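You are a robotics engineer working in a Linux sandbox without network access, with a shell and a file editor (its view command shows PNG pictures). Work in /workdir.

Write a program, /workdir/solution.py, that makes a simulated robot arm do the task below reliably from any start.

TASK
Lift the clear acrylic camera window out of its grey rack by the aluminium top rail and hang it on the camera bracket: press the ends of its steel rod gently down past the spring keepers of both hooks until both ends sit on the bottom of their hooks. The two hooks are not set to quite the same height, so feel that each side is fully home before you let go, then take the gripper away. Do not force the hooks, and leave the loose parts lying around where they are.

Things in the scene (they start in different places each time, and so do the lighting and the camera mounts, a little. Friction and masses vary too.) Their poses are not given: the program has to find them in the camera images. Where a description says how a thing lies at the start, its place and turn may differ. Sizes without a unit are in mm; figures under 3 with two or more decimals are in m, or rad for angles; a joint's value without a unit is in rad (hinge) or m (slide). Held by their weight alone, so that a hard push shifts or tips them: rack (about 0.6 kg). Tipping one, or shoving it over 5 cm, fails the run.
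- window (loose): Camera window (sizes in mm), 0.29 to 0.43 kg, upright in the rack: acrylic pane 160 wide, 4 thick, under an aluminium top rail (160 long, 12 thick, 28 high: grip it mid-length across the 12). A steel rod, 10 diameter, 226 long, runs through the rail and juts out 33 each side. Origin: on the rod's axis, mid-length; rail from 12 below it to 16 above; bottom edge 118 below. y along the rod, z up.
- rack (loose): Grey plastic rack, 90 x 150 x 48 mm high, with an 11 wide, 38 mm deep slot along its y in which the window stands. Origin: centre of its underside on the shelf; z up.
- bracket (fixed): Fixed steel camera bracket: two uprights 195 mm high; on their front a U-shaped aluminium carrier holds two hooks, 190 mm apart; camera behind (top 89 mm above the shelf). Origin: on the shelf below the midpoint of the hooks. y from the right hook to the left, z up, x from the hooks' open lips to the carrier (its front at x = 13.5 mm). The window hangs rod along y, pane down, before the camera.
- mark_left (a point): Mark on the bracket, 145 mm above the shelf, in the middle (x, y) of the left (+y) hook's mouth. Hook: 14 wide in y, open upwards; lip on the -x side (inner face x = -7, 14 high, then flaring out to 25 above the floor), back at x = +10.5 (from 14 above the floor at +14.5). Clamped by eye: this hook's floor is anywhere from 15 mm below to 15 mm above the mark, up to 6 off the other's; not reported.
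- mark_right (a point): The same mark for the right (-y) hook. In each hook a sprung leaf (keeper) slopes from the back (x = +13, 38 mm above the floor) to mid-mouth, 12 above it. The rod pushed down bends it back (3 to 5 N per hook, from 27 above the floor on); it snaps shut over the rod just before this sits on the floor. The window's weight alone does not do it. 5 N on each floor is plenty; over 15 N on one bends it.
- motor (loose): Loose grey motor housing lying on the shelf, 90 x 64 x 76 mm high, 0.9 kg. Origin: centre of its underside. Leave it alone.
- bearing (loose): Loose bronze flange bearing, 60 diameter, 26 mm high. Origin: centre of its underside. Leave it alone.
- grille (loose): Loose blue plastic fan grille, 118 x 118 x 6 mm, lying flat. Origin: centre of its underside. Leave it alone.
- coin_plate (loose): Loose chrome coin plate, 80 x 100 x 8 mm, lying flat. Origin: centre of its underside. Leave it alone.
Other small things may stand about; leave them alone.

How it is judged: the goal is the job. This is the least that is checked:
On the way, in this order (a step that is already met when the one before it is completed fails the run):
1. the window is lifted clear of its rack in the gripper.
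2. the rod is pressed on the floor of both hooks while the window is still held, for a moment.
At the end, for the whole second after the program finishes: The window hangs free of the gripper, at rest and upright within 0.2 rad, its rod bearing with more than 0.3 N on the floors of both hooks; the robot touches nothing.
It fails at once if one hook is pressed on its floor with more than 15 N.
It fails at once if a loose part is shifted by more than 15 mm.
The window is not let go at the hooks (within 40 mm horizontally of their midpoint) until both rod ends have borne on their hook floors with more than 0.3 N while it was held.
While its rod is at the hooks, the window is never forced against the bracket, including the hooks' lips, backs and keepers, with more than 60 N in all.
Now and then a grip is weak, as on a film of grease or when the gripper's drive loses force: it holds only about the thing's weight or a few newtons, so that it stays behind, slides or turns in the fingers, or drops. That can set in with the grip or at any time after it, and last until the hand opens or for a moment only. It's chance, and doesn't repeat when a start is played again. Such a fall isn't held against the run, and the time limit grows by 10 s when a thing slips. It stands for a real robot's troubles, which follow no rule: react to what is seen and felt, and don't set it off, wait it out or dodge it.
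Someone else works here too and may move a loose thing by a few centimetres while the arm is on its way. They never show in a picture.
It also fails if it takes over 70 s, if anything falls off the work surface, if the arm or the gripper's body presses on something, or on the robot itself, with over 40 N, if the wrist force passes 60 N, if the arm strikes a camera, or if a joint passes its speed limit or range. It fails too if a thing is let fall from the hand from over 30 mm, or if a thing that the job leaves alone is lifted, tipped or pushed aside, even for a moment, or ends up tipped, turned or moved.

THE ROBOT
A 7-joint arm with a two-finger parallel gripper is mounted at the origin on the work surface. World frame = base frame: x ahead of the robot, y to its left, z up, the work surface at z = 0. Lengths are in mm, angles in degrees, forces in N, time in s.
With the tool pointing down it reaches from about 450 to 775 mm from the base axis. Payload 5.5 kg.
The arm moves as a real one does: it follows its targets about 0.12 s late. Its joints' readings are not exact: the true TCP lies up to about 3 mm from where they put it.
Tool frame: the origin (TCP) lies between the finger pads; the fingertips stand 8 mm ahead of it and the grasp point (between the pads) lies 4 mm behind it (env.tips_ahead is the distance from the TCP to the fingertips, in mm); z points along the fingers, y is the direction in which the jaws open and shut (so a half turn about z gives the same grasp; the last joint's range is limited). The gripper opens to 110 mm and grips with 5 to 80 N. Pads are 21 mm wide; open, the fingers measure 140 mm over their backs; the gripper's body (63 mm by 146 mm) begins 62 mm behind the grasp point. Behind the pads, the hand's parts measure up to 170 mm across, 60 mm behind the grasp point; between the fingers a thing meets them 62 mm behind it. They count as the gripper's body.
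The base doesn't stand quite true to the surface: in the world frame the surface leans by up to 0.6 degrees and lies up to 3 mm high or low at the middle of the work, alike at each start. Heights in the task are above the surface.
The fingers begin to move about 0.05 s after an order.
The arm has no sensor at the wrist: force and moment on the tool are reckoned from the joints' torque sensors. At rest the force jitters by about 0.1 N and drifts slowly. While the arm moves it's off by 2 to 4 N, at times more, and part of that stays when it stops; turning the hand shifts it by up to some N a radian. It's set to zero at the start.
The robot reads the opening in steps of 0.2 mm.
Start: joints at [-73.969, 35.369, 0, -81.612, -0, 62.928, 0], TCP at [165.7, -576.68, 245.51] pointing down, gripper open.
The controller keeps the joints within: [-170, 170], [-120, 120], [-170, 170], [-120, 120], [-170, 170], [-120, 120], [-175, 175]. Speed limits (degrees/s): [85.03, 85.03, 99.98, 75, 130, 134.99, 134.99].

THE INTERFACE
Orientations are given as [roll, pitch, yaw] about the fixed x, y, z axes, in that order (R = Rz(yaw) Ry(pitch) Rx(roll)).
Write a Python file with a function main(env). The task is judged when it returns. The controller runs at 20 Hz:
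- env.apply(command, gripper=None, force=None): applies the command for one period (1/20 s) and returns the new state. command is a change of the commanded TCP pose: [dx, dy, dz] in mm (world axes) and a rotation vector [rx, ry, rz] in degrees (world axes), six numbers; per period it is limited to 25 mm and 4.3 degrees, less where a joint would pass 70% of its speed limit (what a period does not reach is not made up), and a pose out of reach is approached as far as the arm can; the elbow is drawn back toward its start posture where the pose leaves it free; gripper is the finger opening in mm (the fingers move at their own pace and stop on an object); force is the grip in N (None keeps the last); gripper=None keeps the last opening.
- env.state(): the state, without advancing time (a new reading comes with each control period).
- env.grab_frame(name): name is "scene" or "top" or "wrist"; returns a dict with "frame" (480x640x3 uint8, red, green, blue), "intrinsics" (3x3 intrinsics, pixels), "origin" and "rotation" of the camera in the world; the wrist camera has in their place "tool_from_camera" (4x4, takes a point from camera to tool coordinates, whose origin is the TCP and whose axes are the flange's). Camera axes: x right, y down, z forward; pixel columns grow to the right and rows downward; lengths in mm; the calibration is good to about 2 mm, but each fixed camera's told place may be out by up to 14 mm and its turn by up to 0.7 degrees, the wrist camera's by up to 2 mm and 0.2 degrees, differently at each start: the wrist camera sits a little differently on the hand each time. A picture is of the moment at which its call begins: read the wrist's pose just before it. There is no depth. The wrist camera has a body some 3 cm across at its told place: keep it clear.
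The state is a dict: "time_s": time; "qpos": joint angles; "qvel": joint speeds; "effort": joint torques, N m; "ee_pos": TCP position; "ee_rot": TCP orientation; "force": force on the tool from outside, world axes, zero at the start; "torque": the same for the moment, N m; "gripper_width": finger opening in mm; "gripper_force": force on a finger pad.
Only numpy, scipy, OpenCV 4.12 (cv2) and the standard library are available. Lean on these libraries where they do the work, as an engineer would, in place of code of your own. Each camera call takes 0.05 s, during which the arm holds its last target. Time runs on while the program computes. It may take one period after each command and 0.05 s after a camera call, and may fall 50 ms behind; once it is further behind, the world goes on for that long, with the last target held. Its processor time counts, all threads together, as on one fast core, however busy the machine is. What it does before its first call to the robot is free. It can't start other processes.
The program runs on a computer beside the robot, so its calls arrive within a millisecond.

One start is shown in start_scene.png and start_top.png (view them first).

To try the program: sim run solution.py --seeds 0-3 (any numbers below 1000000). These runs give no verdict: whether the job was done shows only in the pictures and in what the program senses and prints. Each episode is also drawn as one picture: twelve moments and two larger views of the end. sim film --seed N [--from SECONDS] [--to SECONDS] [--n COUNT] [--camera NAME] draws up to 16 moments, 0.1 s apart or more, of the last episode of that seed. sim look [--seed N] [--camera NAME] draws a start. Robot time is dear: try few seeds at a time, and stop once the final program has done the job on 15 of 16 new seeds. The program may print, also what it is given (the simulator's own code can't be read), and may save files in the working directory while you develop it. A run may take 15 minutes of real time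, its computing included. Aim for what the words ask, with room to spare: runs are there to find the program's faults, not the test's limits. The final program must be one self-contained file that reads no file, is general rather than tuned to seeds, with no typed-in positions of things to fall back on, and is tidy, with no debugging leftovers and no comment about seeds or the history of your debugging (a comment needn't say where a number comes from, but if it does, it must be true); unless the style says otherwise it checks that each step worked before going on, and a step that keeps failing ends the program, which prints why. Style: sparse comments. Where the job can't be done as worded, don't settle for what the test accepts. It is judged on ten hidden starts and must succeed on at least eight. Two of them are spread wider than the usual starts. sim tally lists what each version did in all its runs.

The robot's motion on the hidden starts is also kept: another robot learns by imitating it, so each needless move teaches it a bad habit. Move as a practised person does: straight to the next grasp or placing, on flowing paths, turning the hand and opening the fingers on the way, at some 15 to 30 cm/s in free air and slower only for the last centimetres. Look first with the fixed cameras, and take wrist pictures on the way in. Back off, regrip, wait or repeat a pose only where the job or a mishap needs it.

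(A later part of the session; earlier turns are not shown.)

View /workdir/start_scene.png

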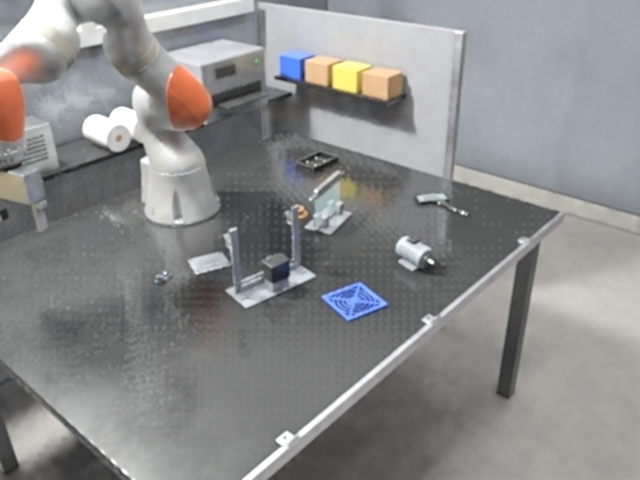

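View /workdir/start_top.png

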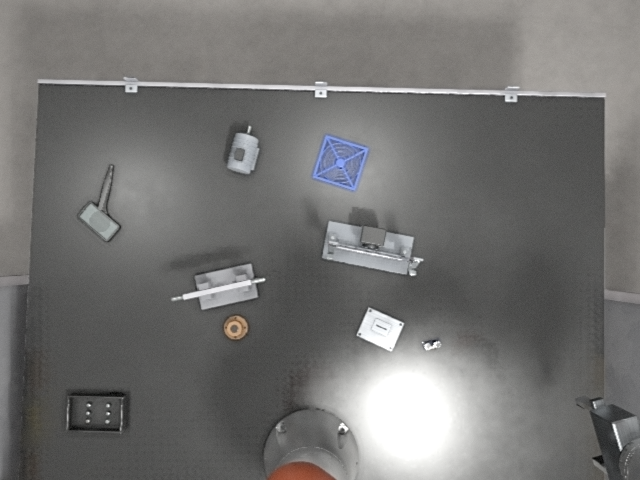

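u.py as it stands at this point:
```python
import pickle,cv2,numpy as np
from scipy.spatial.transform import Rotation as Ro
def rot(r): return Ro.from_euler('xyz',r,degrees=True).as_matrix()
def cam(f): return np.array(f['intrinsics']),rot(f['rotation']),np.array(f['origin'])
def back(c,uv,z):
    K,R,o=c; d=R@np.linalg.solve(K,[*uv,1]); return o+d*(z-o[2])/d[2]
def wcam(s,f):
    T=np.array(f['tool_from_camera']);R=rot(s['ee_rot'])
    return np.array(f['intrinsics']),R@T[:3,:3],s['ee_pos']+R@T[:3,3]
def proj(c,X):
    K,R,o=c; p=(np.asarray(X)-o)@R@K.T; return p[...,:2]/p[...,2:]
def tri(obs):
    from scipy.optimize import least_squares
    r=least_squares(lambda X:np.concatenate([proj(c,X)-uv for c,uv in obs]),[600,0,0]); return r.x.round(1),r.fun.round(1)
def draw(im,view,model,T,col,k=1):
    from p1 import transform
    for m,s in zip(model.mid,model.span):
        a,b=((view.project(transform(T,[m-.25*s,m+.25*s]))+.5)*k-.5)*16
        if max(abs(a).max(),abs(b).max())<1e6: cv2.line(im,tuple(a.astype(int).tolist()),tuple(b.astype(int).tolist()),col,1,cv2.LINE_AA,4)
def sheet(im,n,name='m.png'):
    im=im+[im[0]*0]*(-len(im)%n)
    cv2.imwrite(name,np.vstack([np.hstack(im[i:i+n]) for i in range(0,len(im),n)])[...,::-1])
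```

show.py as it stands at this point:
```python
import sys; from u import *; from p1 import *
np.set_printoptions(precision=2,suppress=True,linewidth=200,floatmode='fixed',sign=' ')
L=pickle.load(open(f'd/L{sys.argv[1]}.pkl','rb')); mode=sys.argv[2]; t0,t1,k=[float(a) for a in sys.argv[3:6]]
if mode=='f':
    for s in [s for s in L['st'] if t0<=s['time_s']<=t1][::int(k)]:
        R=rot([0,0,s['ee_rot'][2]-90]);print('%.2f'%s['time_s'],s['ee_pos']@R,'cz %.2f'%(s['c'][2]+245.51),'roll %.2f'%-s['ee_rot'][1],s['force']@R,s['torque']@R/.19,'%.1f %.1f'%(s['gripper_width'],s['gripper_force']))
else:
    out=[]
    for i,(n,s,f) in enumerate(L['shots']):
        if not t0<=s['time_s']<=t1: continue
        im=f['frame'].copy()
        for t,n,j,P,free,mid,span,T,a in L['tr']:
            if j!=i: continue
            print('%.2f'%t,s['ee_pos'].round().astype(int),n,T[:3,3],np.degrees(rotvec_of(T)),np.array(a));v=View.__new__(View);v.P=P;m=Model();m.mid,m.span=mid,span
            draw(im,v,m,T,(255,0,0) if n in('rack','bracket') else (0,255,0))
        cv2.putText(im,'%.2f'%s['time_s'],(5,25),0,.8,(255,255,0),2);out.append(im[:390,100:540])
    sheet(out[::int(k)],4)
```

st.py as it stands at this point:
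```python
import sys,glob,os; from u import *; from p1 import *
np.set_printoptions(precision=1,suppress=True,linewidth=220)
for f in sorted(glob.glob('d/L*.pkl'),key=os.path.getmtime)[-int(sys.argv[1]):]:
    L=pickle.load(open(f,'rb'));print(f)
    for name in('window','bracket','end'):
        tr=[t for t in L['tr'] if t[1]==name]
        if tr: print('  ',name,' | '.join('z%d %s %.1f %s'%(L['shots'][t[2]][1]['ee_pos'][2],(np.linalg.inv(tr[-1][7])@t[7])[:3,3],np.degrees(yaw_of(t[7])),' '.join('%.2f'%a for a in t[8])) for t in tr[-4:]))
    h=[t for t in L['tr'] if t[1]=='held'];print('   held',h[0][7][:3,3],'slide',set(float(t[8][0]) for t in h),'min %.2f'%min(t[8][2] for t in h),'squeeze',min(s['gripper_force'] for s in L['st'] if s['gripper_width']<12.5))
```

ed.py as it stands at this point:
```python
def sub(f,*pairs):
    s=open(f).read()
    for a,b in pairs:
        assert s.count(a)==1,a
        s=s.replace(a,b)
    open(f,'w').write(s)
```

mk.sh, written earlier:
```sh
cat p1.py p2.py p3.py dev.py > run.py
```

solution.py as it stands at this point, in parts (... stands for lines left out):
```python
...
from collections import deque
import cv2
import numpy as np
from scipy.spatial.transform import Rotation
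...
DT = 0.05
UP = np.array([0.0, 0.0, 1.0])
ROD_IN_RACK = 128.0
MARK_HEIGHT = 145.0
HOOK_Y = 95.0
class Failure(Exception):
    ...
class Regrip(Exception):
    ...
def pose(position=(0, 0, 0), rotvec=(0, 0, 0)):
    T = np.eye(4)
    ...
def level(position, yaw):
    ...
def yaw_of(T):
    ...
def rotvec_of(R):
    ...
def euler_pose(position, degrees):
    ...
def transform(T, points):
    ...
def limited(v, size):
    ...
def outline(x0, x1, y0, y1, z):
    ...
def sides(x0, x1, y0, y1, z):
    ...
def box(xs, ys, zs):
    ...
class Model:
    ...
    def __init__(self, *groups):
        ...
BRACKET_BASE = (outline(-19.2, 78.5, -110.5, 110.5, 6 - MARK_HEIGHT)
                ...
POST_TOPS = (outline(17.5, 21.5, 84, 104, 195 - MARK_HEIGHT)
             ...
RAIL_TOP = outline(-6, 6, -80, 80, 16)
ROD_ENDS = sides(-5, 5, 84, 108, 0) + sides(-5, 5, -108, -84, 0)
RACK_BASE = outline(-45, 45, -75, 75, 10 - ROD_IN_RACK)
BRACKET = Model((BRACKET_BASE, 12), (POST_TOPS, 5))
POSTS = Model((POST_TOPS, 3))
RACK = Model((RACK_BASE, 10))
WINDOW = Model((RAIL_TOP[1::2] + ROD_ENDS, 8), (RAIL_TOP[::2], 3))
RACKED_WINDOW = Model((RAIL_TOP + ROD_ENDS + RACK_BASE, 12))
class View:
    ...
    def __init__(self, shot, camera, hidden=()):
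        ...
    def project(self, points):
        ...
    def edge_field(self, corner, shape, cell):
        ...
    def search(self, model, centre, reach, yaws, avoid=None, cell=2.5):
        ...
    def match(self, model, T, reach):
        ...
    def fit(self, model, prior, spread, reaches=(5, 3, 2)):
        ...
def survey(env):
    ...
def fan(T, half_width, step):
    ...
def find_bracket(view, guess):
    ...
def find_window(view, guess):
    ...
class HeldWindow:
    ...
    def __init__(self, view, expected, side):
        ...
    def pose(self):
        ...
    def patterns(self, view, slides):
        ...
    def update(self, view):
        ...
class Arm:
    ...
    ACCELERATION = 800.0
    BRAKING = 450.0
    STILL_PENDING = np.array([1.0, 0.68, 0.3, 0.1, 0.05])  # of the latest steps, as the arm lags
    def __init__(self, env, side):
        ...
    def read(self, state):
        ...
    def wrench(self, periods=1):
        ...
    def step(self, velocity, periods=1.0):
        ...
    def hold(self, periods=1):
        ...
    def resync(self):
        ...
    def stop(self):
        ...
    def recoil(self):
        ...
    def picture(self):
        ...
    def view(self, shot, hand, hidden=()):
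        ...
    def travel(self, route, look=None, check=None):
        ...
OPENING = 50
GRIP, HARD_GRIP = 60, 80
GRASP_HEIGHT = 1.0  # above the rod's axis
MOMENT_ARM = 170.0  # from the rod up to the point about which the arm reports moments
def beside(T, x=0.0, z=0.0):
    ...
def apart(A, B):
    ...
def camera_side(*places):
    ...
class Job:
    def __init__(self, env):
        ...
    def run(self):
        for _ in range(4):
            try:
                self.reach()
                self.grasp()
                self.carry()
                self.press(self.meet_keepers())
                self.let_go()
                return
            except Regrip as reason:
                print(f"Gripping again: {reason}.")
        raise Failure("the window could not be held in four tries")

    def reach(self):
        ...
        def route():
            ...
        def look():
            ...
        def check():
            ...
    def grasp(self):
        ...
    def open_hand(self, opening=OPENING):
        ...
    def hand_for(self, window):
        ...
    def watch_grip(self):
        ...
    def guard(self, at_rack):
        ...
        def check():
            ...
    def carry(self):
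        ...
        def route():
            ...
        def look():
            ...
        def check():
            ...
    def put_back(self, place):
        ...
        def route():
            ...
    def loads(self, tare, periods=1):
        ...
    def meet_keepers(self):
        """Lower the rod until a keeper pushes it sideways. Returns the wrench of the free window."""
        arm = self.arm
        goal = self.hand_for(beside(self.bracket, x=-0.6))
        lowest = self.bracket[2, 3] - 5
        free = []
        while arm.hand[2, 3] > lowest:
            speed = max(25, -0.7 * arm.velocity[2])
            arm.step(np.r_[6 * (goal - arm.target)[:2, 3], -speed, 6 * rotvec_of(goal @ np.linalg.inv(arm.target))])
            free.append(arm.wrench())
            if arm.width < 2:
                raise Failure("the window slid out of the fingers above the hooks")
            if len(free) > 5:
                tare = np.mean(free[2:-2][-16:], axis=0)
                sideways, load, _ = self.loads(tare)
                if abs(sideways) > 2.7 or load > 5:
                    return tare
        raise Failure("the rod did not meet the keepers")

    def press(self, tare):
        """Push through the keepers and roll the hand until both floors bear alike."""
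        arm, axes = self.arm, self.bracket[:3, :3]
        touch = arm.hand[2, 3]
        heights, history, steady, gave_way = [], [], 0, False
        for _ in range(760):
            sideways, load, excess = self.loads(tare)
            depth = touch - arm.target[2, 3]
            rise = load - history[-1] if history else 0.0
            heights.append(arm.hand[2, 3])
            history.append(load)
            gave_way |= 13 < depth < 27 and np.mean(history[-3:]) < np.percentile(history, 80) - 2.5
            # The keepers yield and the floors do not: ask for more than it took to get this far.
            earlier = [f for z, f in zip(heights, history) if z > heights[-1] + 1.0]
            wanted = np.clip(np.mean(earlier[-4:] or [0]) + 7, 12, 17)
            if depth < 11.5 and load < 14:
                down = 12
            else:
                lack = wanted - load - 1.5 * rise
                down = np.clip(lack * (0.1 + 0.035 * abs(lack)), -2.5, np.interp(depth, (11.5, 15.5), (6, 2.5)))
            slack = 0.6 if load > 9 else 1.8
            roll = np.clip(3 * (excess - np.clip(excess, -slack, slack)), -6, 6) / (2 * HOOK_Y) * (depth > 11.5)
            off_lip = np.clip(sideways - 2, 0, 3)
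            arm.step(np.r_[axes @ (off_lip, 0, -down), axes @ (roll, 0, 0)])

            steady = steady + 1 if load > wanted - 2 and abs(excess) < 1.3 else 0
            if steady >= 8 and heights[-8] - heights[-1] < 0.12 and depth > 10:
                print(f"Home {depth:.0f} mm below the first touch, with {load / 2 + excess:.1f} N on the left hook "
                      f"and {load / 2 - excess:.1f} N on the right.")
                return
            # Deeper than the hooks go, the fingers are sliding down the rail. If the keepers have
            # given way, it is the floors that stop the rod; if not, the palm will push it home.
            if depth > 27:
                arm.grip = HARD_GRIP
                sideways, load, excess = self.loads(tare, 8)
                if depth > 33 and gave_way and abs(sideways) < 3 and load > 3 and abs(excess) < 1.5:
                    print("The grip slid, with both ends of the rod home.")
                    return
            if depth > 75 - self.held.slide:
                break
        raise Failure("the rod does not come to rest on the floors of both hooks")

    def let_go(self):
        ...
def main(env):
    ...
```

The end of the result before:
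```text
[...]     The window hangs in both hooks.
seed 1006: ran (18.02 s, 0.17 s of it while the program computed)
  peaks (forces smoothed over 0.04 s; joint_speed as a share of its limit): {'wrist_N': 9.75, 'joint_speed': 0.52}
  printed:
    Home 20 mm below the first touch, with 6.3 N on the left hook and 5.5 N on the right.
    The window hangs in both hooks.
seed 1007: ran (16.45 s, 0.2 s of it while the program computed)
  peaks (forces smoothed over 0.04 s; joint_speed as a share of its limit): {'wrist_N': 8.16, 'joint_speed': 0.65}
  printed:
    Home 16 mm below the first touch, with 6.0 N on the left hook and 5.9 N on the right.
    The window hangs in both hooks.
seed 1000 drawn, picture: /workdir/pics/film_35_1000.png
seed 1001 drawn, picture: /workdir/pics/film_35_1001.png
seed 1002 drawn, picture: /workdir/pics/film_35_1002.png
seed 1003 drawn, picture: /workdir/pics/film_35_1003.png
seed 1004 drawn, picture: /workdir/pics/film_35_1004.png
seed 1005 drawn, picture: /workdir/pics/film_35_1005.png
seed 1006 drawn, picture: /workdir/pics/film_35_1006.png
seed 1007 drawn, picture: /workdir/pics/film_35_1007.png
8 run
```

```bash
cd /workdir; sim film --seed 1005 --from 10 --to 21 --n 12 --camera wrist; sim film --seed 1004 --from 3.5 --to 8.5 --n 12 --camera wrist; sim run solution.py --seeds 1008-1015
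```

```text
picture: /workdir/pics/part_0_1005.png
picture: /workdir/pics/part_1_1004.png
seed 1008: ran (19.13 s, 0.18 s of it while the program computed)
  peaks (forces smoothed over 0.04 s; joint_speed as a share of its limit): {'wrist_N': 9.74, 'joint_speed': 0.56}
  printed:
    Home 22 mm below the first touch, with 5.8 N on the left hook and 6.0 N on the right.
    The window hangs in both hooks.
seed 1009: ran (15.64 s, 0.19 s of it while the program computed)
  peaks (forces smoothed over 0.04 s; joint_speed as a share of its limit): {'wrist_N': 8.29, 'joint_speed': 0.38}
  printed:
    Home 16 mm below the first touch, with 5.0 N on the left hook and 6.6 N on the right.
    The window hangs in both hooks.
seed 1010: ran (16.77 s, 0.17 s of it while the program computed)
  peaks (forces smoothed over 0.04 s; joint_speed as a share of its limit): {'wrist_N': 8.54, 'joint_speed': 0.51}
  printed:
    Home 15 mm below the first touch, with 6.2 N on the left hook and 5.7 N on the right.
    The window hangs in both hooks.
seed 1011: ran (16.87 s, 0.17 s of it while the program computed)
  peaks (forces smoothed over 0.04 s; joint_speed as a share of its limit): {'wrist_N': 8.92, 'joint_speed': 0.65}
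  printed:
    Home 14 mm below the first touch, with 5.9 N on the left hook and 6.1 N on the right.
    The window hangs in both hooks.
seed 1012: ran (17.01 s, 0.16 s of it while the program computed)
  peaks (forces smoothed over 0.04 s; joint_speed as a share of its limit): {'wrist_N': 11.48, 'joint_speed': 0.44}
  printed:
    Home 23 mm below the first touch, with 5.2 N on the left hook and 6.0 N on the right.
    The window hangs in both hooks.
seed 1013: ran (16.17 s, 0.17 s of it while the program computed)
  peaks (forces smoothed over 0.04 s; joint_speed as a share of its limit): {'wrist_N': 11.87, 'joint_speed': 0.36}
  printed:
    Home 19 mm below the first touch, with 5.2 N on the left hook and 6.4 N on the right.
    The window hangs in both hooks.
seed 1014: ran (16.87 s, 0.17 s of it while the program computed)
  peaks (forces smoothed over 0.04 s; joint_speed as a share of its limit): {'wrist_N': 10.69, 'joint_speed': 0.43}
  printed:
    Home 17 mm below the first touch, with 5.4 N on the left hook and 6.2 N on the right.
    The window hangs in both hooks.
seed 1015: ran (17.08 s, 0.18 s of it while the program computed)
  peaks (forces smoothed over 0.04 s; joint_speed as a share of its limit): {'wrist_N': 11.34, 'joint_speed': 0.43}
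  printed:
    Home 16 mm below the first touch, with 7.0 N on the left hook and 6.6 N on the right.
    The window hangs in both hooks.
seed 1008 drawn, picture: /workdir/pics/film_43_1008.png
seed 1009 drawn, picture: /workdir/pics/film_43_1009.png
seed 1010 drawn, picture: /workdir/pics/film_43_1010.png
seed 1011 drawn, picture: /workdir/pics/film_43_1011.png
seed 1012 drawn, picture: /workdir/pics/film_43_1012.png
seed 1013 drawn, picture: /workdir/pics/film_43_1013.png
seed 1014 drawn, picture: /workdir/pics/film_43_1014.png
seed 1015 drawn, picture: /workdir/pics/film_43_1015.png
8 run
```

```bash
cd /workdir; python3 -c "
from u import *; import glob
o=[]
for s in range(1000,1016):
    im=cv2.imread(glob.glob(f'pics/film_*_{s}.png')[0])[675:1035,170:420,::-1];im=cv2.resize(im,None,fx=1.3,fy=1.3,interpolation=cv2.INTER_CUBIC);cv2.putText(im,str(s),(5,20),0,.7,(255,255,0),2);o.append(im)
sheet(o,6,'m2.png')"; sim run run.py --seeds 1005,1011 | tee o.txt | grep 'touch\|home'; for k in $(grep -o 'log [0-9]*' o.txt | cut -c5-); do python3 show.py $k f 9.6 20 4; echo; done; python3 st.py 2
```

View /workdir/m2.png

View /workdir/pics/part_1_1004.png

View /workdir/pics/part_0_1005.png

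```text
    touch 9.94 16.9
    home 13.79 depth 17.8 [-1.6 11.8  0.3] peak 11.9 want 12.0 roll -0.28
    Home 18 mm below the first touch, with 6.2 N on the left hook and 5.7 N on the right.
    touch 12.09 1.3
    home 14.64 depth 14.9 [-0.  12.  -0.4] peak 12.2 want 12.0 roll -0.59
    Home 15 mm below the first touch, with 5.7 N on the left hook and 6.3 N on the right.
9.64 [ 463.17  337.12  166.97] cz 164.43 roll -0.02 [ 0.05  0.51 -2.97] [-0.21 -0.32  0.21] 11.9 60.0
9.84 [ 463.17  337.12  161.97] cz 159.43 roll -0.02 [-1.00  1.52 -2.84] [-1.53 -1.91  1.34] 11.9 60.0
10.04 [ 462.93  337.03  157.21] cz 155.73 roll -0.03 [-5.94  1.89 -0.22] [-2.25  3.32  1.87] 11.9 60.0
10.24 [ 462.90  337.03  154.49] cz 153.33 roll -0.03 [-5.54  2.09  0.65] [-2.51  4.70  1.49] 11.9 60.0
10.44 [ 462.88  337.02  152.07] cz 150.93 roll -0.03 [-5.93  0.98  0.36] [-1.10  5.09  0.83] 11.9 60.0
10.64 [ 462.86  337.02  149.66] cz 148.53 roll -0.03 [-5.09  1.11  0.65] [-0.91  6.42  0.34] 11.9 60.0
10.84 [ 462.83  337.00  147.24] cz 146.13 roll -0.04 [-6.69  1.02 -0.37] [-1.03  4.96  0.95] 11.9 60.0
11.04 [ 462.71  336.94  145.07] cz 144.70 roll -0.05 [-8.10  0.82 -3.59] [-1.10  4.61  1.31] 11.9 60.0
11.24 [ 462.65  336.89  143.87] cz 143.74 roll -0.05 [-7.60  1.09 -5.83] [-1.71  5.51  1.14] 11.9 60.0
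11.44 [ 462.62  336.89  142.88] cz 142.95 roll -0.07 [ -3.42   1.78 -14.13] [-3.02  0.67  1.06] 11.9 60.0
11.64 [ 463.02  337.05  142.39] cz 142.28 roll -0.17 [-1.17  1.45 -5.43] [-2.12  0.37  0.83] 11.9 60.0
11.84 [ 463.16  337.10  141.89] cz 141.72 roll -0.22 [-0.58  1.93 -4.28] [-3.21 -0.87  1.53] 11.9 60.0
12.04 [ 463.16  337.08  141.37] cz 141.22 roll -0.43 [-1.17  2.13 -4.24] [-3.43 -1.20  1.87] 11.9 60.0
12.24 [ 463.19  337.09  140.91] cz 140.72 roll -0.68 [-1.31  1.52 -2.13] [-2.49 -0.81  1.83] 11.9 60.0
12.44 [ 463.28  337.14  140.54] cz 140.22 roll -0.76 [-1.75  1.65  1.32] [-2.07 -0.53  2.27] 11.9 60.0
12.64 [ 463.34  337.20  140.15] cz 139.84 roll -0.76 [-1.61  0.69  4.09] [-0.90  0.38  2.06] 11.9 60.0
12.84 [ 463.37  337.22  139.96] cz 139.67 roll -0.76 [-1.80  0.03  6.12] [ 0.23  0.04  2.09] 11.9 60.0
13.04 [ 463.39  337.24  139.85] cz 139.54 roll -0.74 [-2.19 -0.23  7.12] [ 0.19  0.54  2.02] 11.9 60.0
13.24 [ 463.43  337.28  139.82] cz 139.51 roll -0.58 [-1.81  0.09  8.08] [ 0.54  0.70  1.58] 11.9 60.0
13.44 [ 463.42  337.29  139.81] cz 139.48 roll -0.36 [-1.68  0.35  8.71] [-0.56  1.03  1.46] 11.9 60.0
13.64 [ 463.45  337.26  139.80] cz 139.48 roll -0.29 [-1.32 -0.19  9.27] [-1.72  0.12  1.62] 11.9 60.0
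13.84 [ 463.44  337.29  139.80] cz 139.47 roll -0.28 [-2.05  0.68  9.22] [-1.29  0.41  1.73] 11.9 60.0
14.04 [ 463.21  337.13  139.53] cz 141.47 roll -0.30 [-0.44  1.55 -1.02] [-2.25 -0.51  1.14] 27.6 0.0
14.24 [ 463.11  337.02  152.03] cz 169.47 roll -0.20 [ 0.39  1.42 -1.66] [-1.69  0.45  0.40] 28.1 0.0
14.44 [ 463.33  337.01  188.25] cz 209.47 roll -0.08 [-0.87  0.18 -0.08] [-0.10 -1.22  0.45] 28.1 0.0
14.64 [ 463.41  336.89  225.21] cz 239.73 roll -0.02 [-0.55  1.73  0.34] [-3.18 -0.33  1.32] 28.1 0.0
14.84 [ 463.37  336.77  244.91] cz 248.65 roll 0.00 [ 0.35  0.53  0.81] [-0.80  0.79  0.03] 28.1 0.0

9.64 [ 354.93 -412.07  205.98] cz 203.58 roll 0.00 [ 0.71 -1.29 -3.39] [-0.57  0.03  0.72] 11.9 60.0
9.84 [ 355.56 -412.01  201.02] cz 198.58 roll 0.00 [ 0.49 -0.18 -3.46] [-0.68  0.07  0.46] 11.9 60.0
10.04 [ 355.72 -411.99  196.03] cz 193.58 roll 0.00 [-0.23 -0.78 -4.04] [-0.09 -0.03 -0.01] 11.9 60.0
10.24 [ 355.75 -411.99  191.03] cz 188.58 roll 0.00 [ 0.05 -0.32 -4.13] [ 0.16 -0.20  0.09] 11.9 60.0
10.44 [ 355.76 -411.98  186.02] cz 183.58 roll 0.00 [-0.43 -0.47 -4.36] [ 0.03 -0.19 -0.32] 11.9 60.0
10.64 [ 355.77 -411.98  181.03] cz 178.58 roll 0.00 [ 0.67 -0.76 -4.37] [ 0.22 -0.20  0.67] 11.9 60.0
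10.84 [ 355.77 -411.98  176.03] cz 173.58 roll 0.00 [ 1.23 -1.22 -4.09] [ 0.08 -0.17  1.32] 11.9 60.0
11.04 [ 355.77 -411.98  171.03] cz 168.58 roll 0.00 [-0.68 -0.51 -3.61] [-0.41  0.06 -0.52] 11.9 60.0
11.24 [ 355.77 -411.98  166.03] cz 163.58 roll 0.00 [-0.85 -1.71 -3.18] [-0.93  0.16 -0.17] 11.9 60.0
11.44 [ 355.76 -411.98  161.03] cz 158.58 roll 0.00 [ 0.21 -1.53 -2.89] [-1.12  0.18  0.54] 11.9 60.0
11.64 [ 355.77 -411.98  156.04] cz 153.58 roll 0.00 [ 0.08 -0.79 -3.58] [-0.54  0.02  0.24] 11.9 60.0
11.84 [ 355.76 -411.98  151.04] cz 148.58 roll 0.00 [ 0.32 -1.17 -2.64] [-1.30  0.29  0.47] 11.9 60.0
12.04 [ 355.77 -411.97  146.04] cz 143.58 roll 0.00 [-0.47 -0.57 -3.74] [-0.26  0.38 -0.15] 11.9 60.0
12.24 [ 355.58 -411.91  141.74] cz 140.53 roll 0.02 [-4.66 -1.82 -0.55] [-0.68  4.38  0.06] 11.6 60.0
12.44 [ 355.57 -411.91  139.22] cz 138.13 roll 0.02 [-5.08 -0.58 -0.35] [-0.74  4.74 -0.40] 11.6 60.0
12.64 [ 355.57 -411.95  136.82] cz 135.73 roll 0.01 [-4.61 -0.56 -0.76] [-0.45  4.13  0.13] 11.6 60.0
12.84 [ 355.66 -411.93  134.42] cz 133.33 roll 0.01 [-3.25 -0.94 -0.03] [-1.18  2.98 -0.45] 11.6 60.0
13.04 [ 355.65 -411.87  131.95] cz 130.93 roll 0.02 [-2.04  0.06 -2.87] [-0.31  1.65 -0.77] 11.9 60.0
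13.24 [ 355.69 -411.96  129.94] cz 129.54 roll 0.01 [-1.22  0.07 -4.68] [-1.68  0.71 -0.21] 11.9 60.0
13.44 [ 355.76 -411.96  128.87] cz 128.58 roll -0.01 [-0.40 -0.64 -3.79] [-0.43  0.04 -0.16] 11.9 60.0
13.64 [ 355.81 -412.04  128.07] cz 127.79 roll -0.02 [-0.22 -0.51 -0.73] [-1.15  0.13  0.36] 11.9 60.0
13.84 [ 355.90 -412.13  127.54] cz 127.35 roll -0.05 [-0.31 -0.09  2.96] [-2.35  0.46  0.25] 11.9 60.0
14.04 [ 355.91 -412.17  127.26] cz 127.06 roll -0.19 [-0.22  0.18  5.91] [-1.92  0.79  0.54] 11.9 60.0
14.24 [ 355.92 -412.19  127.23] cz 127.08 roll -0.42 [-0.06  0.54  7.75] [-0.27  1.15  0.96] 11.9 60.0
14.44 [ 355.92 -412.20  127.22] cz 127.08 roll -0.55 [-0.21  0.02  8.76] [-0.05  1.19  0.92] 11.9 60.0
14.64 [ 355.94 -412.19  127.23] cz 127.08 roll -0.59 [ 0.12 -0.21  8.74] [ 0.02  1.19  0.95] 11.9 60.0
14.84 [ 355.84 -412.10  127.01] cz 127.08 roll -0.57 [ 0.90 -1.83  1.04] [-0.84  0.24  1.19] 27.1 0.0
15.04 [ 355.74 -411.95  133.78] cz 147.08 roll -0.38 [ 0.76 -0.36 -2.90] [ 0.81 -0.33  0.70] 28.1 0.0
15.24 [ 355.94 -412.05  165.91] cz 187.08 roll -0.16 [-0.21  0.22 -1.55] [ 1.13 -0.44 -0.19] 28.1 0.0
15.44 [ 356.08 -412.09  204.60] cz 221.71 roll -0.07 [-0.05 -0.73  0.52] [ 0.46 -0.18  0.09] 28.1 0.0
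15.64 [ 356.10 -412.02  229.75] cz 235.47 roll -0.05 [ 0.01 -0.71  0.86] [ 0.27 -0.18  0.09] 28.1 0.0

d/L475611.pkl
   window z253 [0.4 0.3 1. ] -29.1 0.60 0.77 0.85 | z244 [0.3 0.4 0.1] -29.3 0.71 1.00 0.83 | z195 [ 0.  -0.1 -0.5] -29.1 0.65 0.77 0.54 | z159 [ 0. -0.  0.] -29.0 0.46 0.63 0.76
   bracket z337 [-2.  -1.1 -1.8] 25.3 0.25 0.41 0.85 | z337 [ 0.4 -0.1 -1.5] 25.3 0.39 0.68 0.83 | z325 [-2.5  0.1 -0.7] 25.1 0.39 0.66 0.85 | z267 [-0.  0. -0.] 25.2 0.37 0.64 0.78
   end z232 [0. 0. 0.] 25.4 0.64
   held [ 0.8 -0.6  0.5] slide {0.0} min 0.56 squeeze 59.975765347480774
d/L487719.pkl
   window z253 [1.4 0.8 1.7] 14.2 0.69 0.83 0.94 | z241 [0.7 0.6 0.4] 14.1 0.70 0.83 0.80 | z186 [ 0.5  0.9 -0.7] 14.0 0.55 0.70 0.76 | z155 [-0.  0.  0.] 14.2 0.46 0.63 0.68
   bracket z339 [ 2.6  2.1 -0.4] -18.4 0.29 0.50 0.75 | z338 [-1.9  1.2 -0.6] -18.2 0.40 0.62 0.81 | z331 [-0.1  0.3  1.5] -17.8 0.37 0.67 0.76 | z279 [0. 0. 0.] -17.8 0.43 0.68 0.84
   end z244 [-0.  0.  0.] -18.0 0.63
   held [-0.1 -0.8  0.5] slide {0.0} min 0.65 squeeze 59.959983229637146
```

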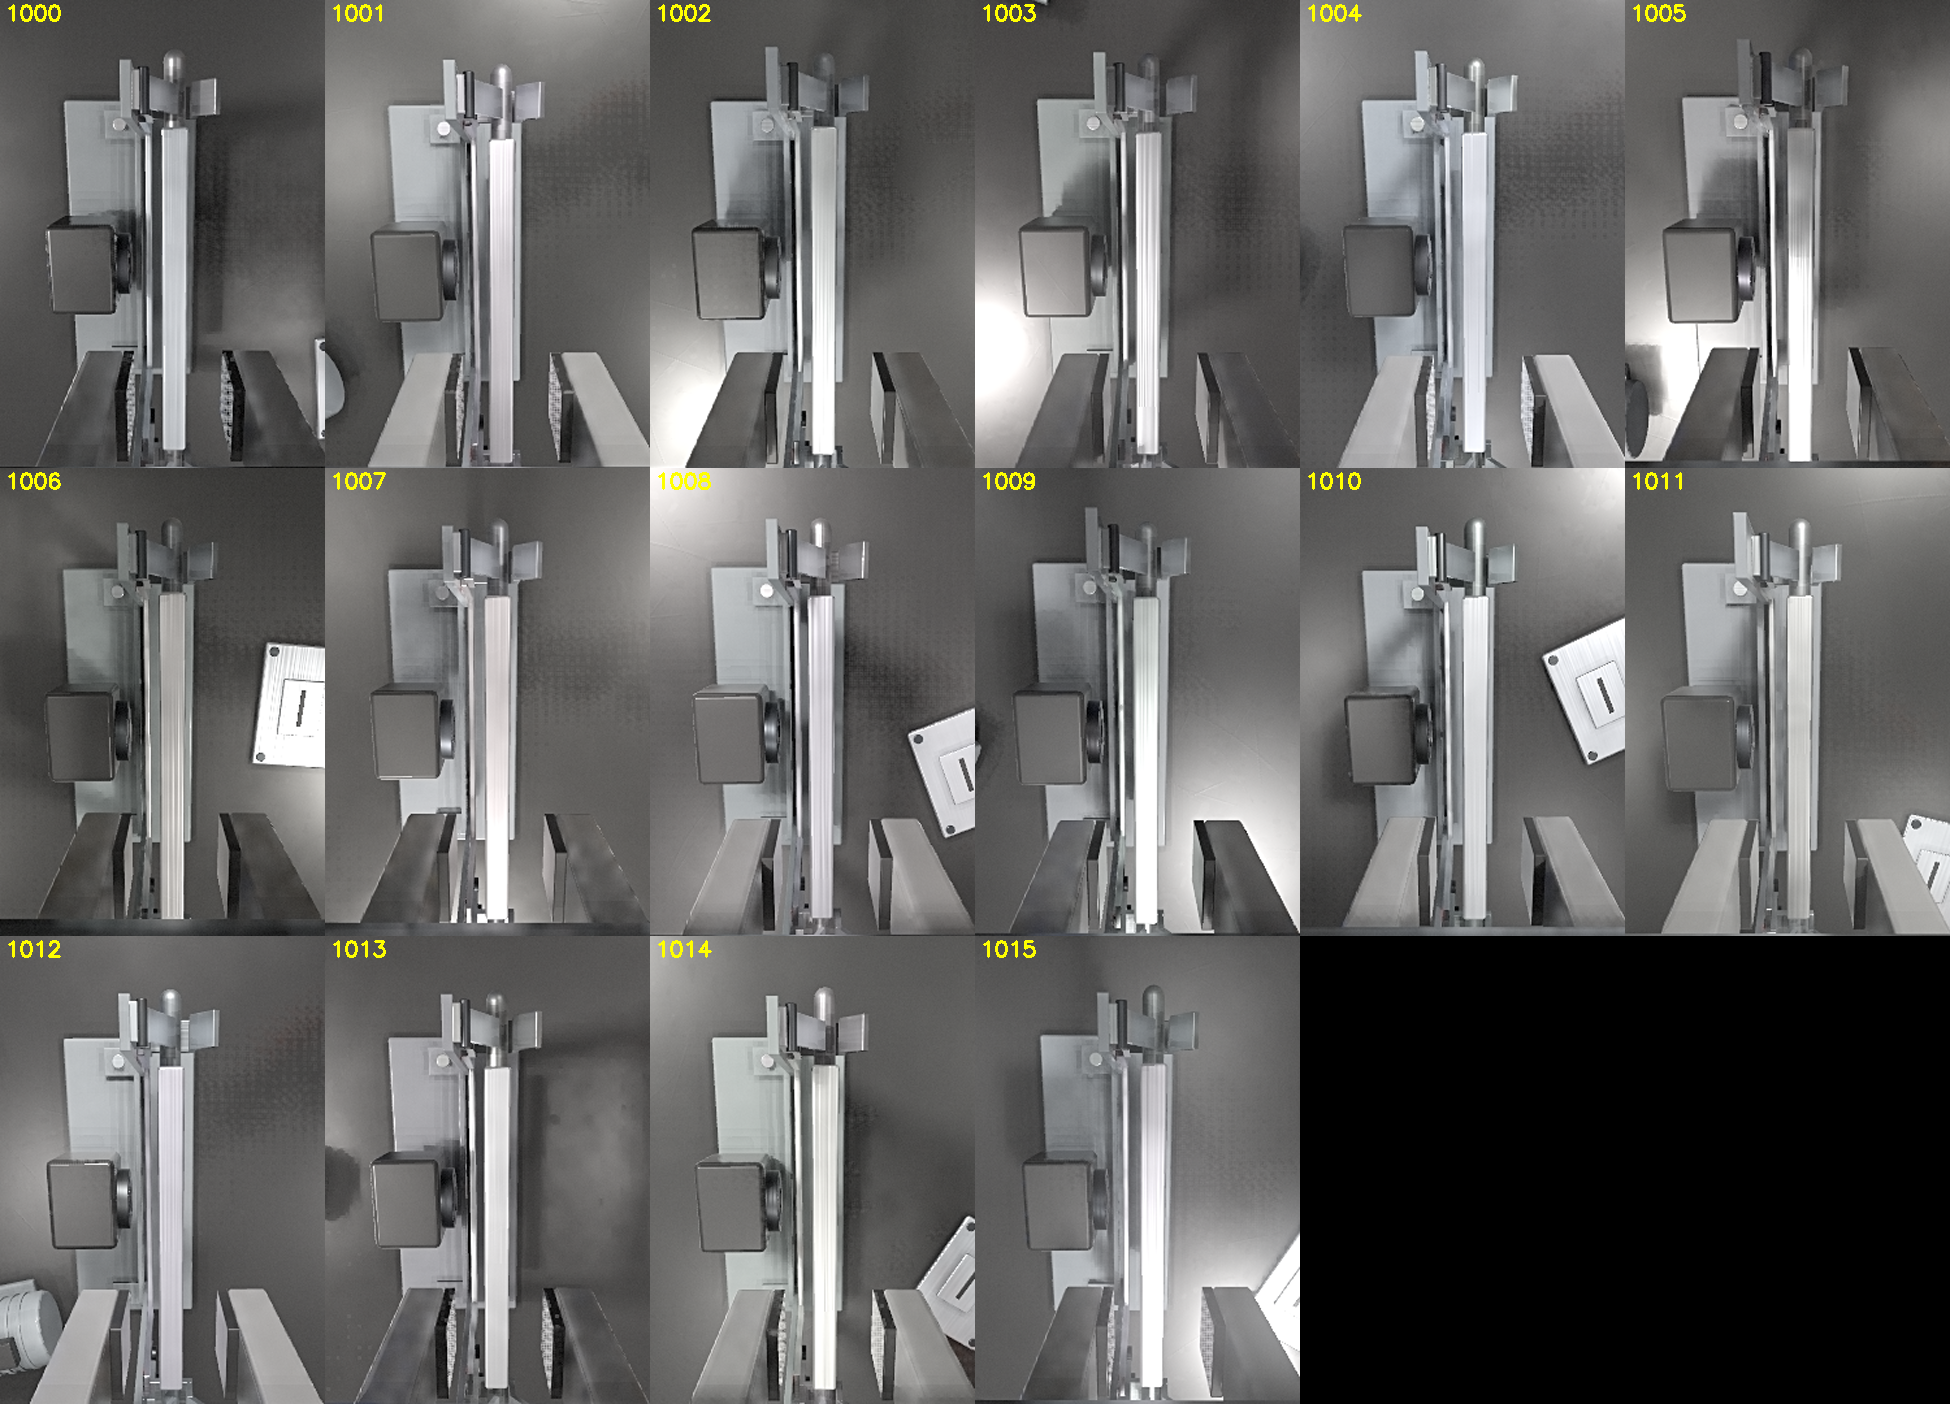

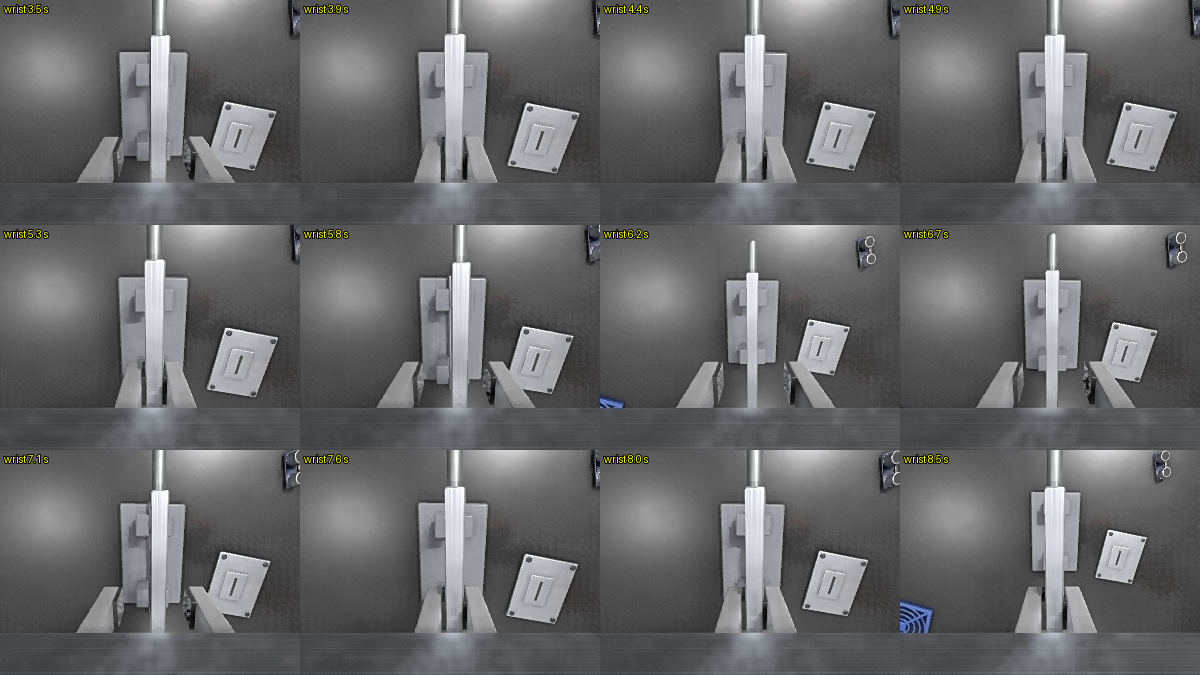

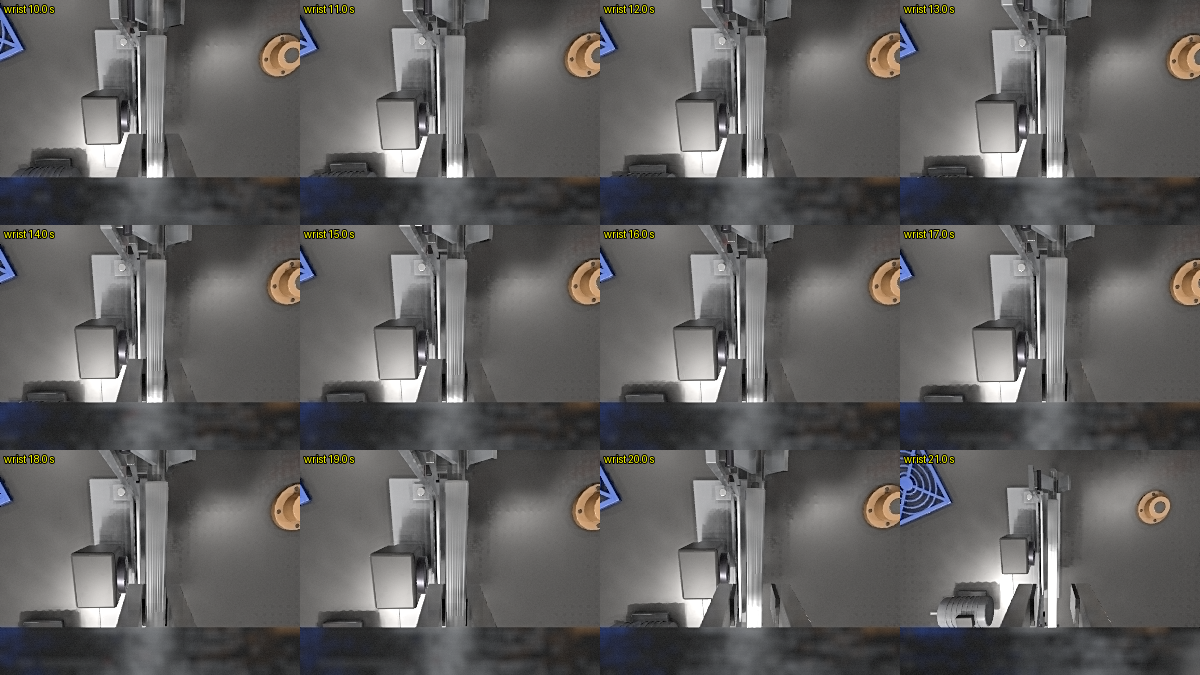

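```bash
cd /workdir; python3 - <<'E'
from ed import sub
sub('p3.py',("self.press(self.meet_keepers())","self.press(*self.meet_keepers())"),
('''"""Lower the rod until a keeper pushes it sideways. Returns the wrench of the free window."""''','''"""Lower the rod until the keepers push it sideways. Returns the free wrench and the height of the touch."""'''),
("self.hand_for(beside(self.bracket, x=-0.6))","self.hand_for(self.bracket)"),("self.bracket[2, 3] - 5","self.bracket[2, 3] - 8"),
("        free = []\n","        free, heights = [], []\n"),("            free.append(arm.wrench())\n","            free.append(arm.wrench())\n            heights.append(arm.hand[2, 3])\n"),
("np.mean(free[2:-2][-16:], axis=0)","np.median(free[2:-2][-20:], axis=0)"),
("                    return tare\n","""                    # The higher hook's keeper may have been pushing on its own for a few periods.
                    pushes = np.abs((np.array(free) - tare)[:, :3] @ self.bracket[:3, 0])
                    back = 1
                    while back < 6 and pushes[-back - 1] > 1.2:
                        back += 1
                    return tare, heights[-back]
"""),
("def press(self, tare):","def press(self, tare, touch):"),("        touch = arm.hand[2, 3]\n",""),
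("""            if depth < 11.5 and load < 14:
                down = 12
""","""            if depth < 11 and load < 10 and abs(excess) < 3:
                down, roll = 12, 0
"""),("(11.5, 15.5)","(11, 15)"),
("""            slack = 0.6 if load > 9 else 1.8
            roll = np.clip(3 * (excess - np.clip(excess, -slack, slack)), -6, 6) / (2 * HOOK_Y) * (depth > 11.5)
""","""                slack = 0.6 if load > 9 else 1.8
                roll = np.clip(3 * (excess - np.clip(excess, -slack, slack)), -6, 6) / (2 * HOOK_Y)
"""))
E
sh mk.sh; sim run solution.py --seeds 2000-2007 | grep -v 'drawn\|printed'
```

```text
seed 2000: ran (18.32 s, 0.17 s of it while the program computed)
  peaks (forces smoothed over 0.04 s; joint_speed as a share of its limit): {'wrist_N': 8.44, 'joint_speed': 0.49}
    Home 19 mm below the first touch, with 6.0 N on the left hook and 5.8 N on the right.
    The window hangs in both hooks.
seed 2001: ran (17.78 s, 0.18 s of it while the program computed)
  peaks (forces smoothed over 0.04 s; joint_speed as a share of its limit): {'wrist_N': 11.56, 'joint_speed': 0.41}
    Home 18 mm below the first touch, with 6.3 N on the left hook and 5.5 N on the right.
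    The window hangs in both hooks.
seed 2002: ran (18.97 s, 0.17 s of it while the program computed)
  peaks (forces smoothed over 0.04 s; joint_speed as a share of its limit): {'wrist_N': 10.41, 'joint_speed': 0.63}
    Home 23 mm below the first touch, with 5.8 N on the left hook and 5.9 N on the right.
    The window hangs in both hooks.
seed 2003: ran (17.67 s, 0.17 s of it while the program computed)
  peaks (forces smoothed over 0.04 s; joint_speed as a share of its limit): {'wrist_N': 8.73, 'joint_speed': 0.41}
    Home 19 mm below the first touch, with 5.5 N on the left hook and 6.5 N on the right.
    The window hangs in both hooks.
seed 2004: ran (18.11 s, 0.16 s of it while the program computed)
  peaks (forces smoothed over 0.04 s; joint_speed as a share of its limit): {'wrist_N': 9.96, 'joint_speed': 0.41}
    Home 20 mm below the first touch, with 5.7 N on the left hook and 6.1 N on the right.
    The window hangs in both hooks.
seed 2005: ran (18.22 s, 0.17 s of it while the program computed)
  peaks (forces smoothed over 0.04 s; joint_speed as a share of its limit): {'wrist_N': 9.94, 'joint_speed': 0.38}
    Home 23 mm below the first touch, with 6.3 N on the left hook and 5.5 N on the right.
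    The window hangs in both hooks.
seed 2006: ran (16.32 s, 0.17 s of it while the program computed)
  peaks (forces smoothed over 0.04 s; joint_speed as a share of its limit): {'wrist_N': 11.25, 'joint_speed': 0.38}
    Home 18 mm below the first touch, with 5.9 N on the left hook and 5.4 N on the right.
    The window hangs in both hooks.
seed 2007: ran (18.82 s, 0.17 s of it while the program computed)
  peaks (forces smoothed over 0.04 s; joint_speed as a share of its limit): {'wrist_N': 11.84, 'joint_speed': 0.55}
    Home 23 mm below the first touch, with 5.7 N on the left hook and 6.0 N on the right.
    The window hangs in both hooks.
8 run
```

```bash
cd /workdir; sim run solution.py --seeds 2008-2015 | grep -v 'drawn\|printed'; python3 -c "
from u import *; import glob
o=[]
for s in range(2000,2016):
    a=cv2.imread(glob.glob(f'pics/film_*_{s}.png')[0])[...,::-1];im=np.hstack([a[675:1035,190:390],a[720:1080,740:1060]]).copy();cv2.putText(im,str(s),(5,20),0,.7,(255,255,0),2);o.append(im)
sheet(o,4,'m2.png')"; sim tally | tail -8; grep -n 'trace\|DEV\|seed\|open(' solution.py
```

View /workdir/m2.png

```text
seed 2008: ran (18.08 s, 0.18 s of it while the program computed)
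  peaks (forces smoothed over 0.04 s; joint_speed as a share of its limit): {'wrist_N': 11.89, 'joint_speed': 0.64}
    Home 23 mm below the first touch, with 5.4 N on the left hook and 6.1 N on the right.
    The window hangs in both hooks.
seed 2009: ran (17.26 s, 0.16 s of it while the program computed)
  peaks (forces smoothed over 0.04 s; joint_speed as a share of its limit): {'wrist_N': 14.08, 'joint_speed': 0.35}
    Home 19 mm below the first touch, with 5.5 N on the left hook and 6.0 N on the right.
    The window hangs in both hooks.
seed 2010: ran (17.47 s, 0.17 s of it while the program computed)
  peaks (forces smoothed over 0.04 s; joint_speed as a share of its limit): {'wrist_N': 13.5, 'joint_speed': 0.38}
    Home 19 mm below the first touch, with 6.3 N on the left hook and 5.0 N on the right.
    The window hangs in both hooks.
seed 2011: ran (16.67 s, 0.17 s of it while the program computed)
  peaks (forces smoothed over 0.04 s; joint_speed as a share of its limit): {'wrist_N': 12.16, 'joint_speed': 0.65}
    Home 17 mm below the first touch, with 5.7 N on the left hook and 5.8 N on the right.
    The window hangs in both hooks.
seed 2012: ran (22.97 s, 0.17 s of it while the program computed)
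  peaks (forces smoothed over 0.04 s; joint_speed as a share of its limit): {'wrist_N': 7.63, 'joint_speed': 0.64}
    The grip slid, with both ends of the rod home.
    The window hangs in both hooks.
seed 2013: ran (21.03 s, 0.18 s of it while the program computed)
  peaks (forces smoothed over 0.04 s; joint_speed as a share of its limit): {'wrist_N': 10.65, 'joint_speed': 0.53}
    Home 27 mm below the first touch, with 6.8 N on the left hook and 4.9 N on the right.
    The window hangs in both hooks.
seed 2014: ran (17.53 s, 0.18 s of it while the program computed)
  peaks (forces smoothed over 0.04 s; joint_speed as a share of its limit): {'wrist_N': 11.8, 'joint_speed': 0.39}
    Home 20 mm below the first touch, with 5.5 N on the left hook and 6.1 N on the right.
    The window hangs in both hooks.
seed 2015: ran (16.87 s, 0.17 s of it while the program computed)
  peaks (forces smoothed over 0.04 s; joint_speed as a share of its limit): {'wrist_N': 9.16, 'joint_speed': 0.4}
    Home 16 mm below the first touch, with 5.9 N on the left hook and 6.2 N on the right.
    The window hangs in both hooks.
8 run
version 6, runi.py: 3 runs, on seeds 3,6-7; peak wrist force 11 N, highest fall 0 mm, largest shift of a thing to be left alone 0 mm
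version 7, runi.py: 2 runs, on seeds 3,7; peak wrist force 11 N, highest fall 0 mm, largest shift of a thing to be left alone 2 mm
version 8, runi.py: 1 runs, on seeds 7; peak wrist force 9 N, highest fall 0 mm, largest shift of a thing to be left alone 0 mm
version 9, runi.py: 1 runs, on seeds 7; peak wrist force 7 N, highest fall 0 mm, largest shift of a thing to be left alone 0 mm
version 10, run.py: 6 runs, on seeds 34,39,41,50-52; peak wrist force 16 N, highest fall 0 mm, largest shift of a thing to be left alone 0 mm
version 11, solution.py: 16 runs, on seeds 1000-1015; peak wrist force 14 N, highest fall 0 mm, largest shift of a thing to be left alone 1 mm
version 12, run.py: 2 runs, on seeds 1005,1011; peak wrist force 12 N, highest fall 0 mm, largest shift of a thing to be left alone 0 mm
version 13, solution.py as it stands: 16 runs, on seeds 2000-2015; peak wrist force 14 N, highest fall 0 mm, largest shift of a thing to be left alone 0 mm
```

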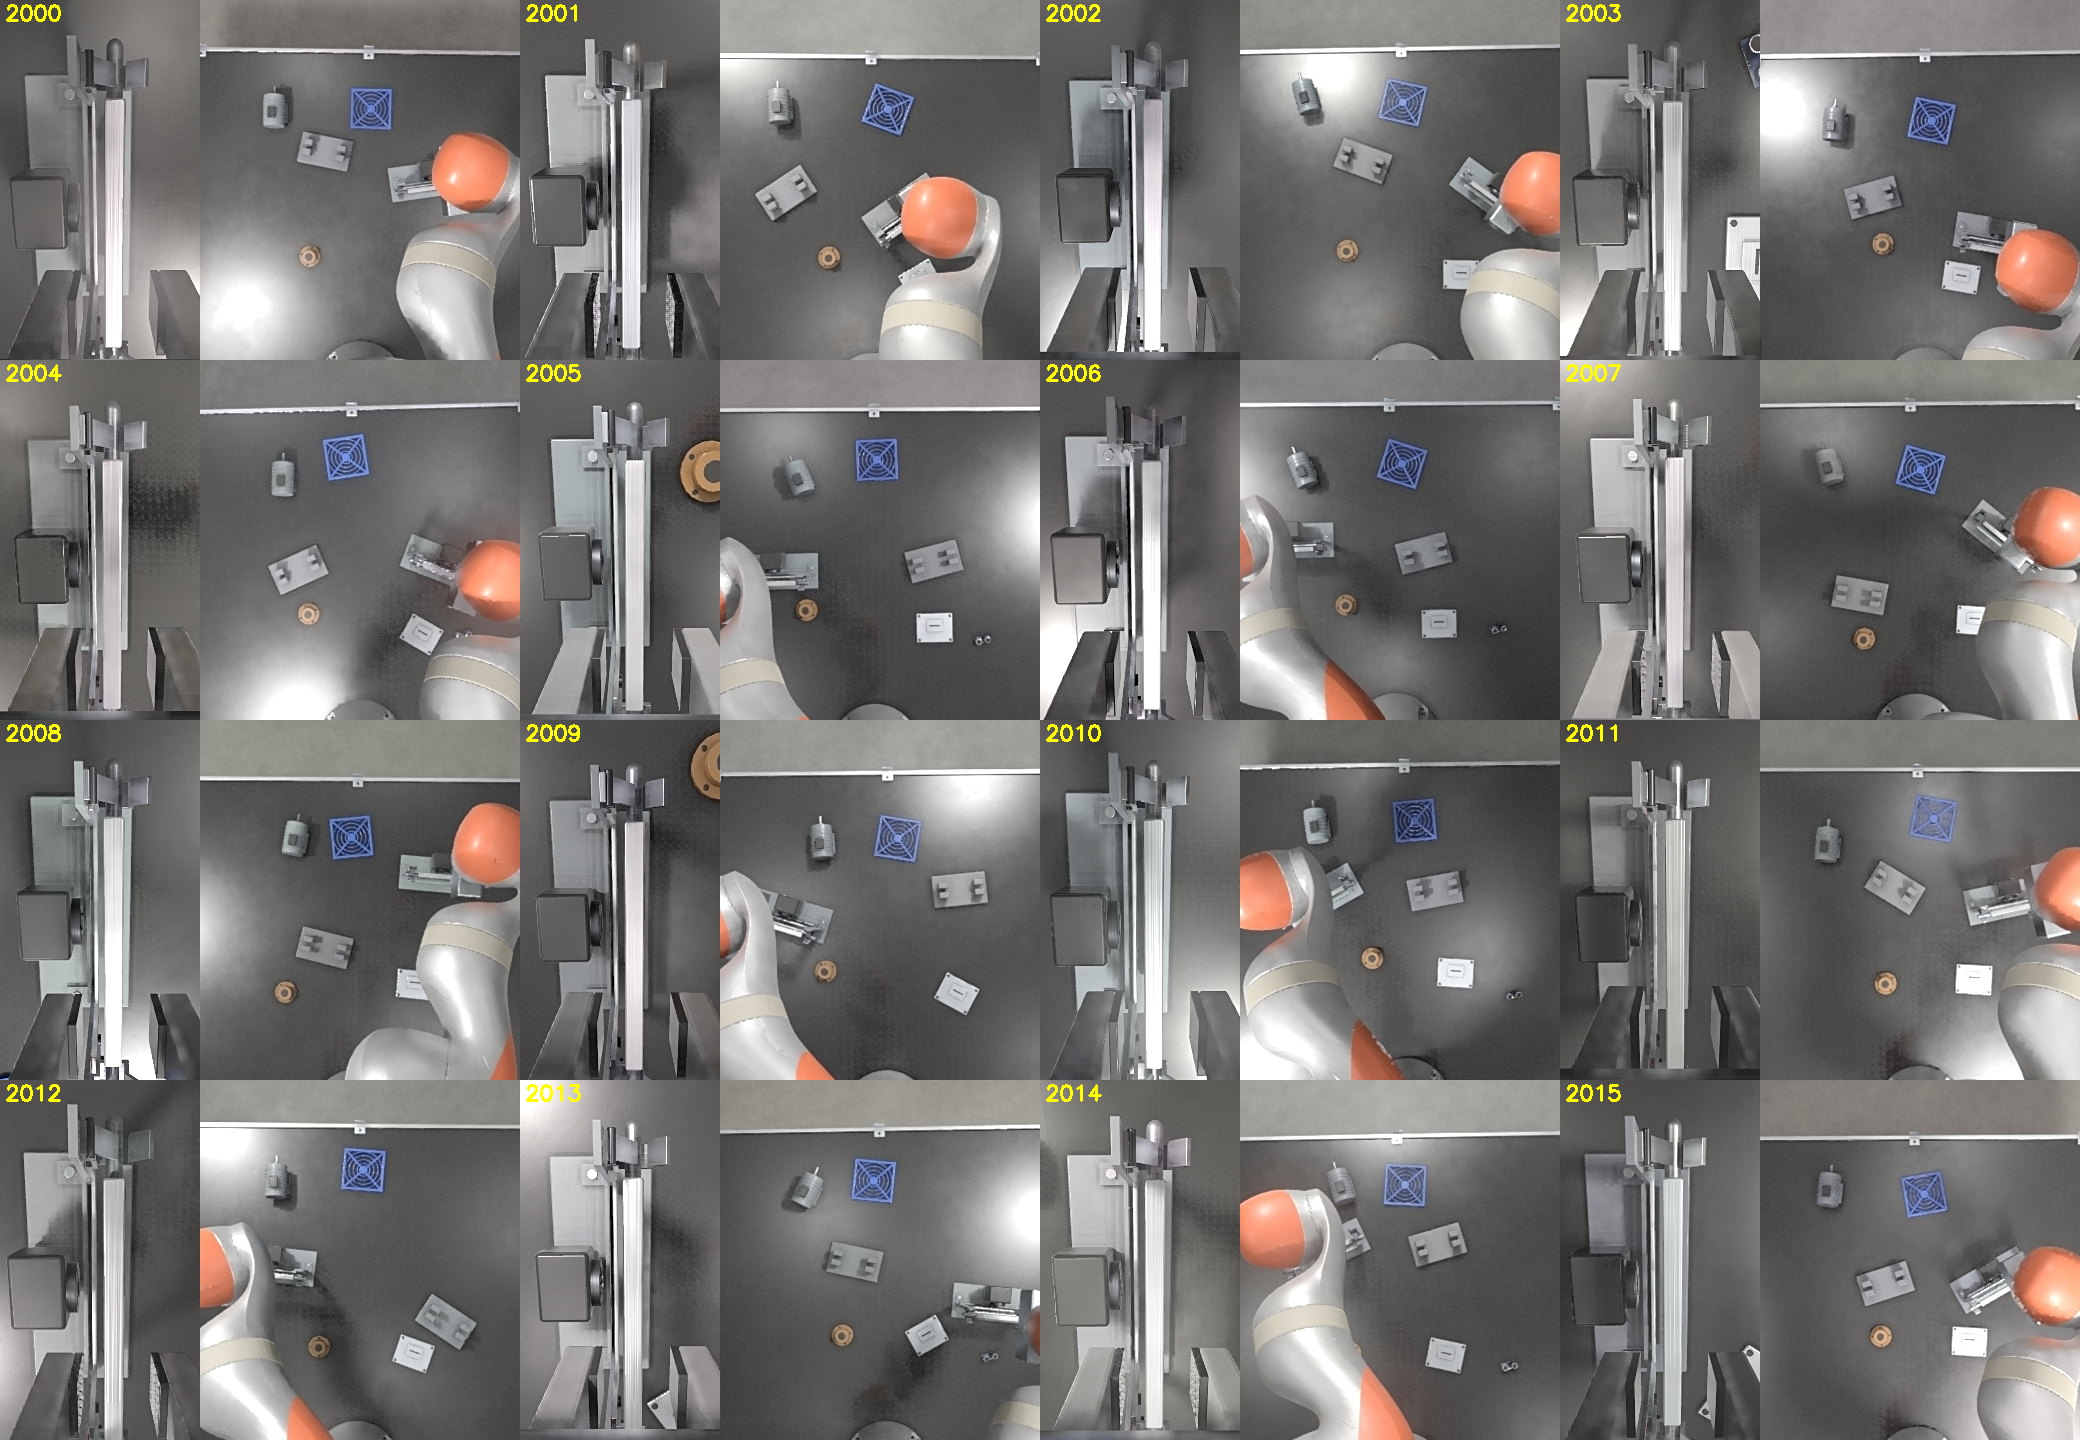

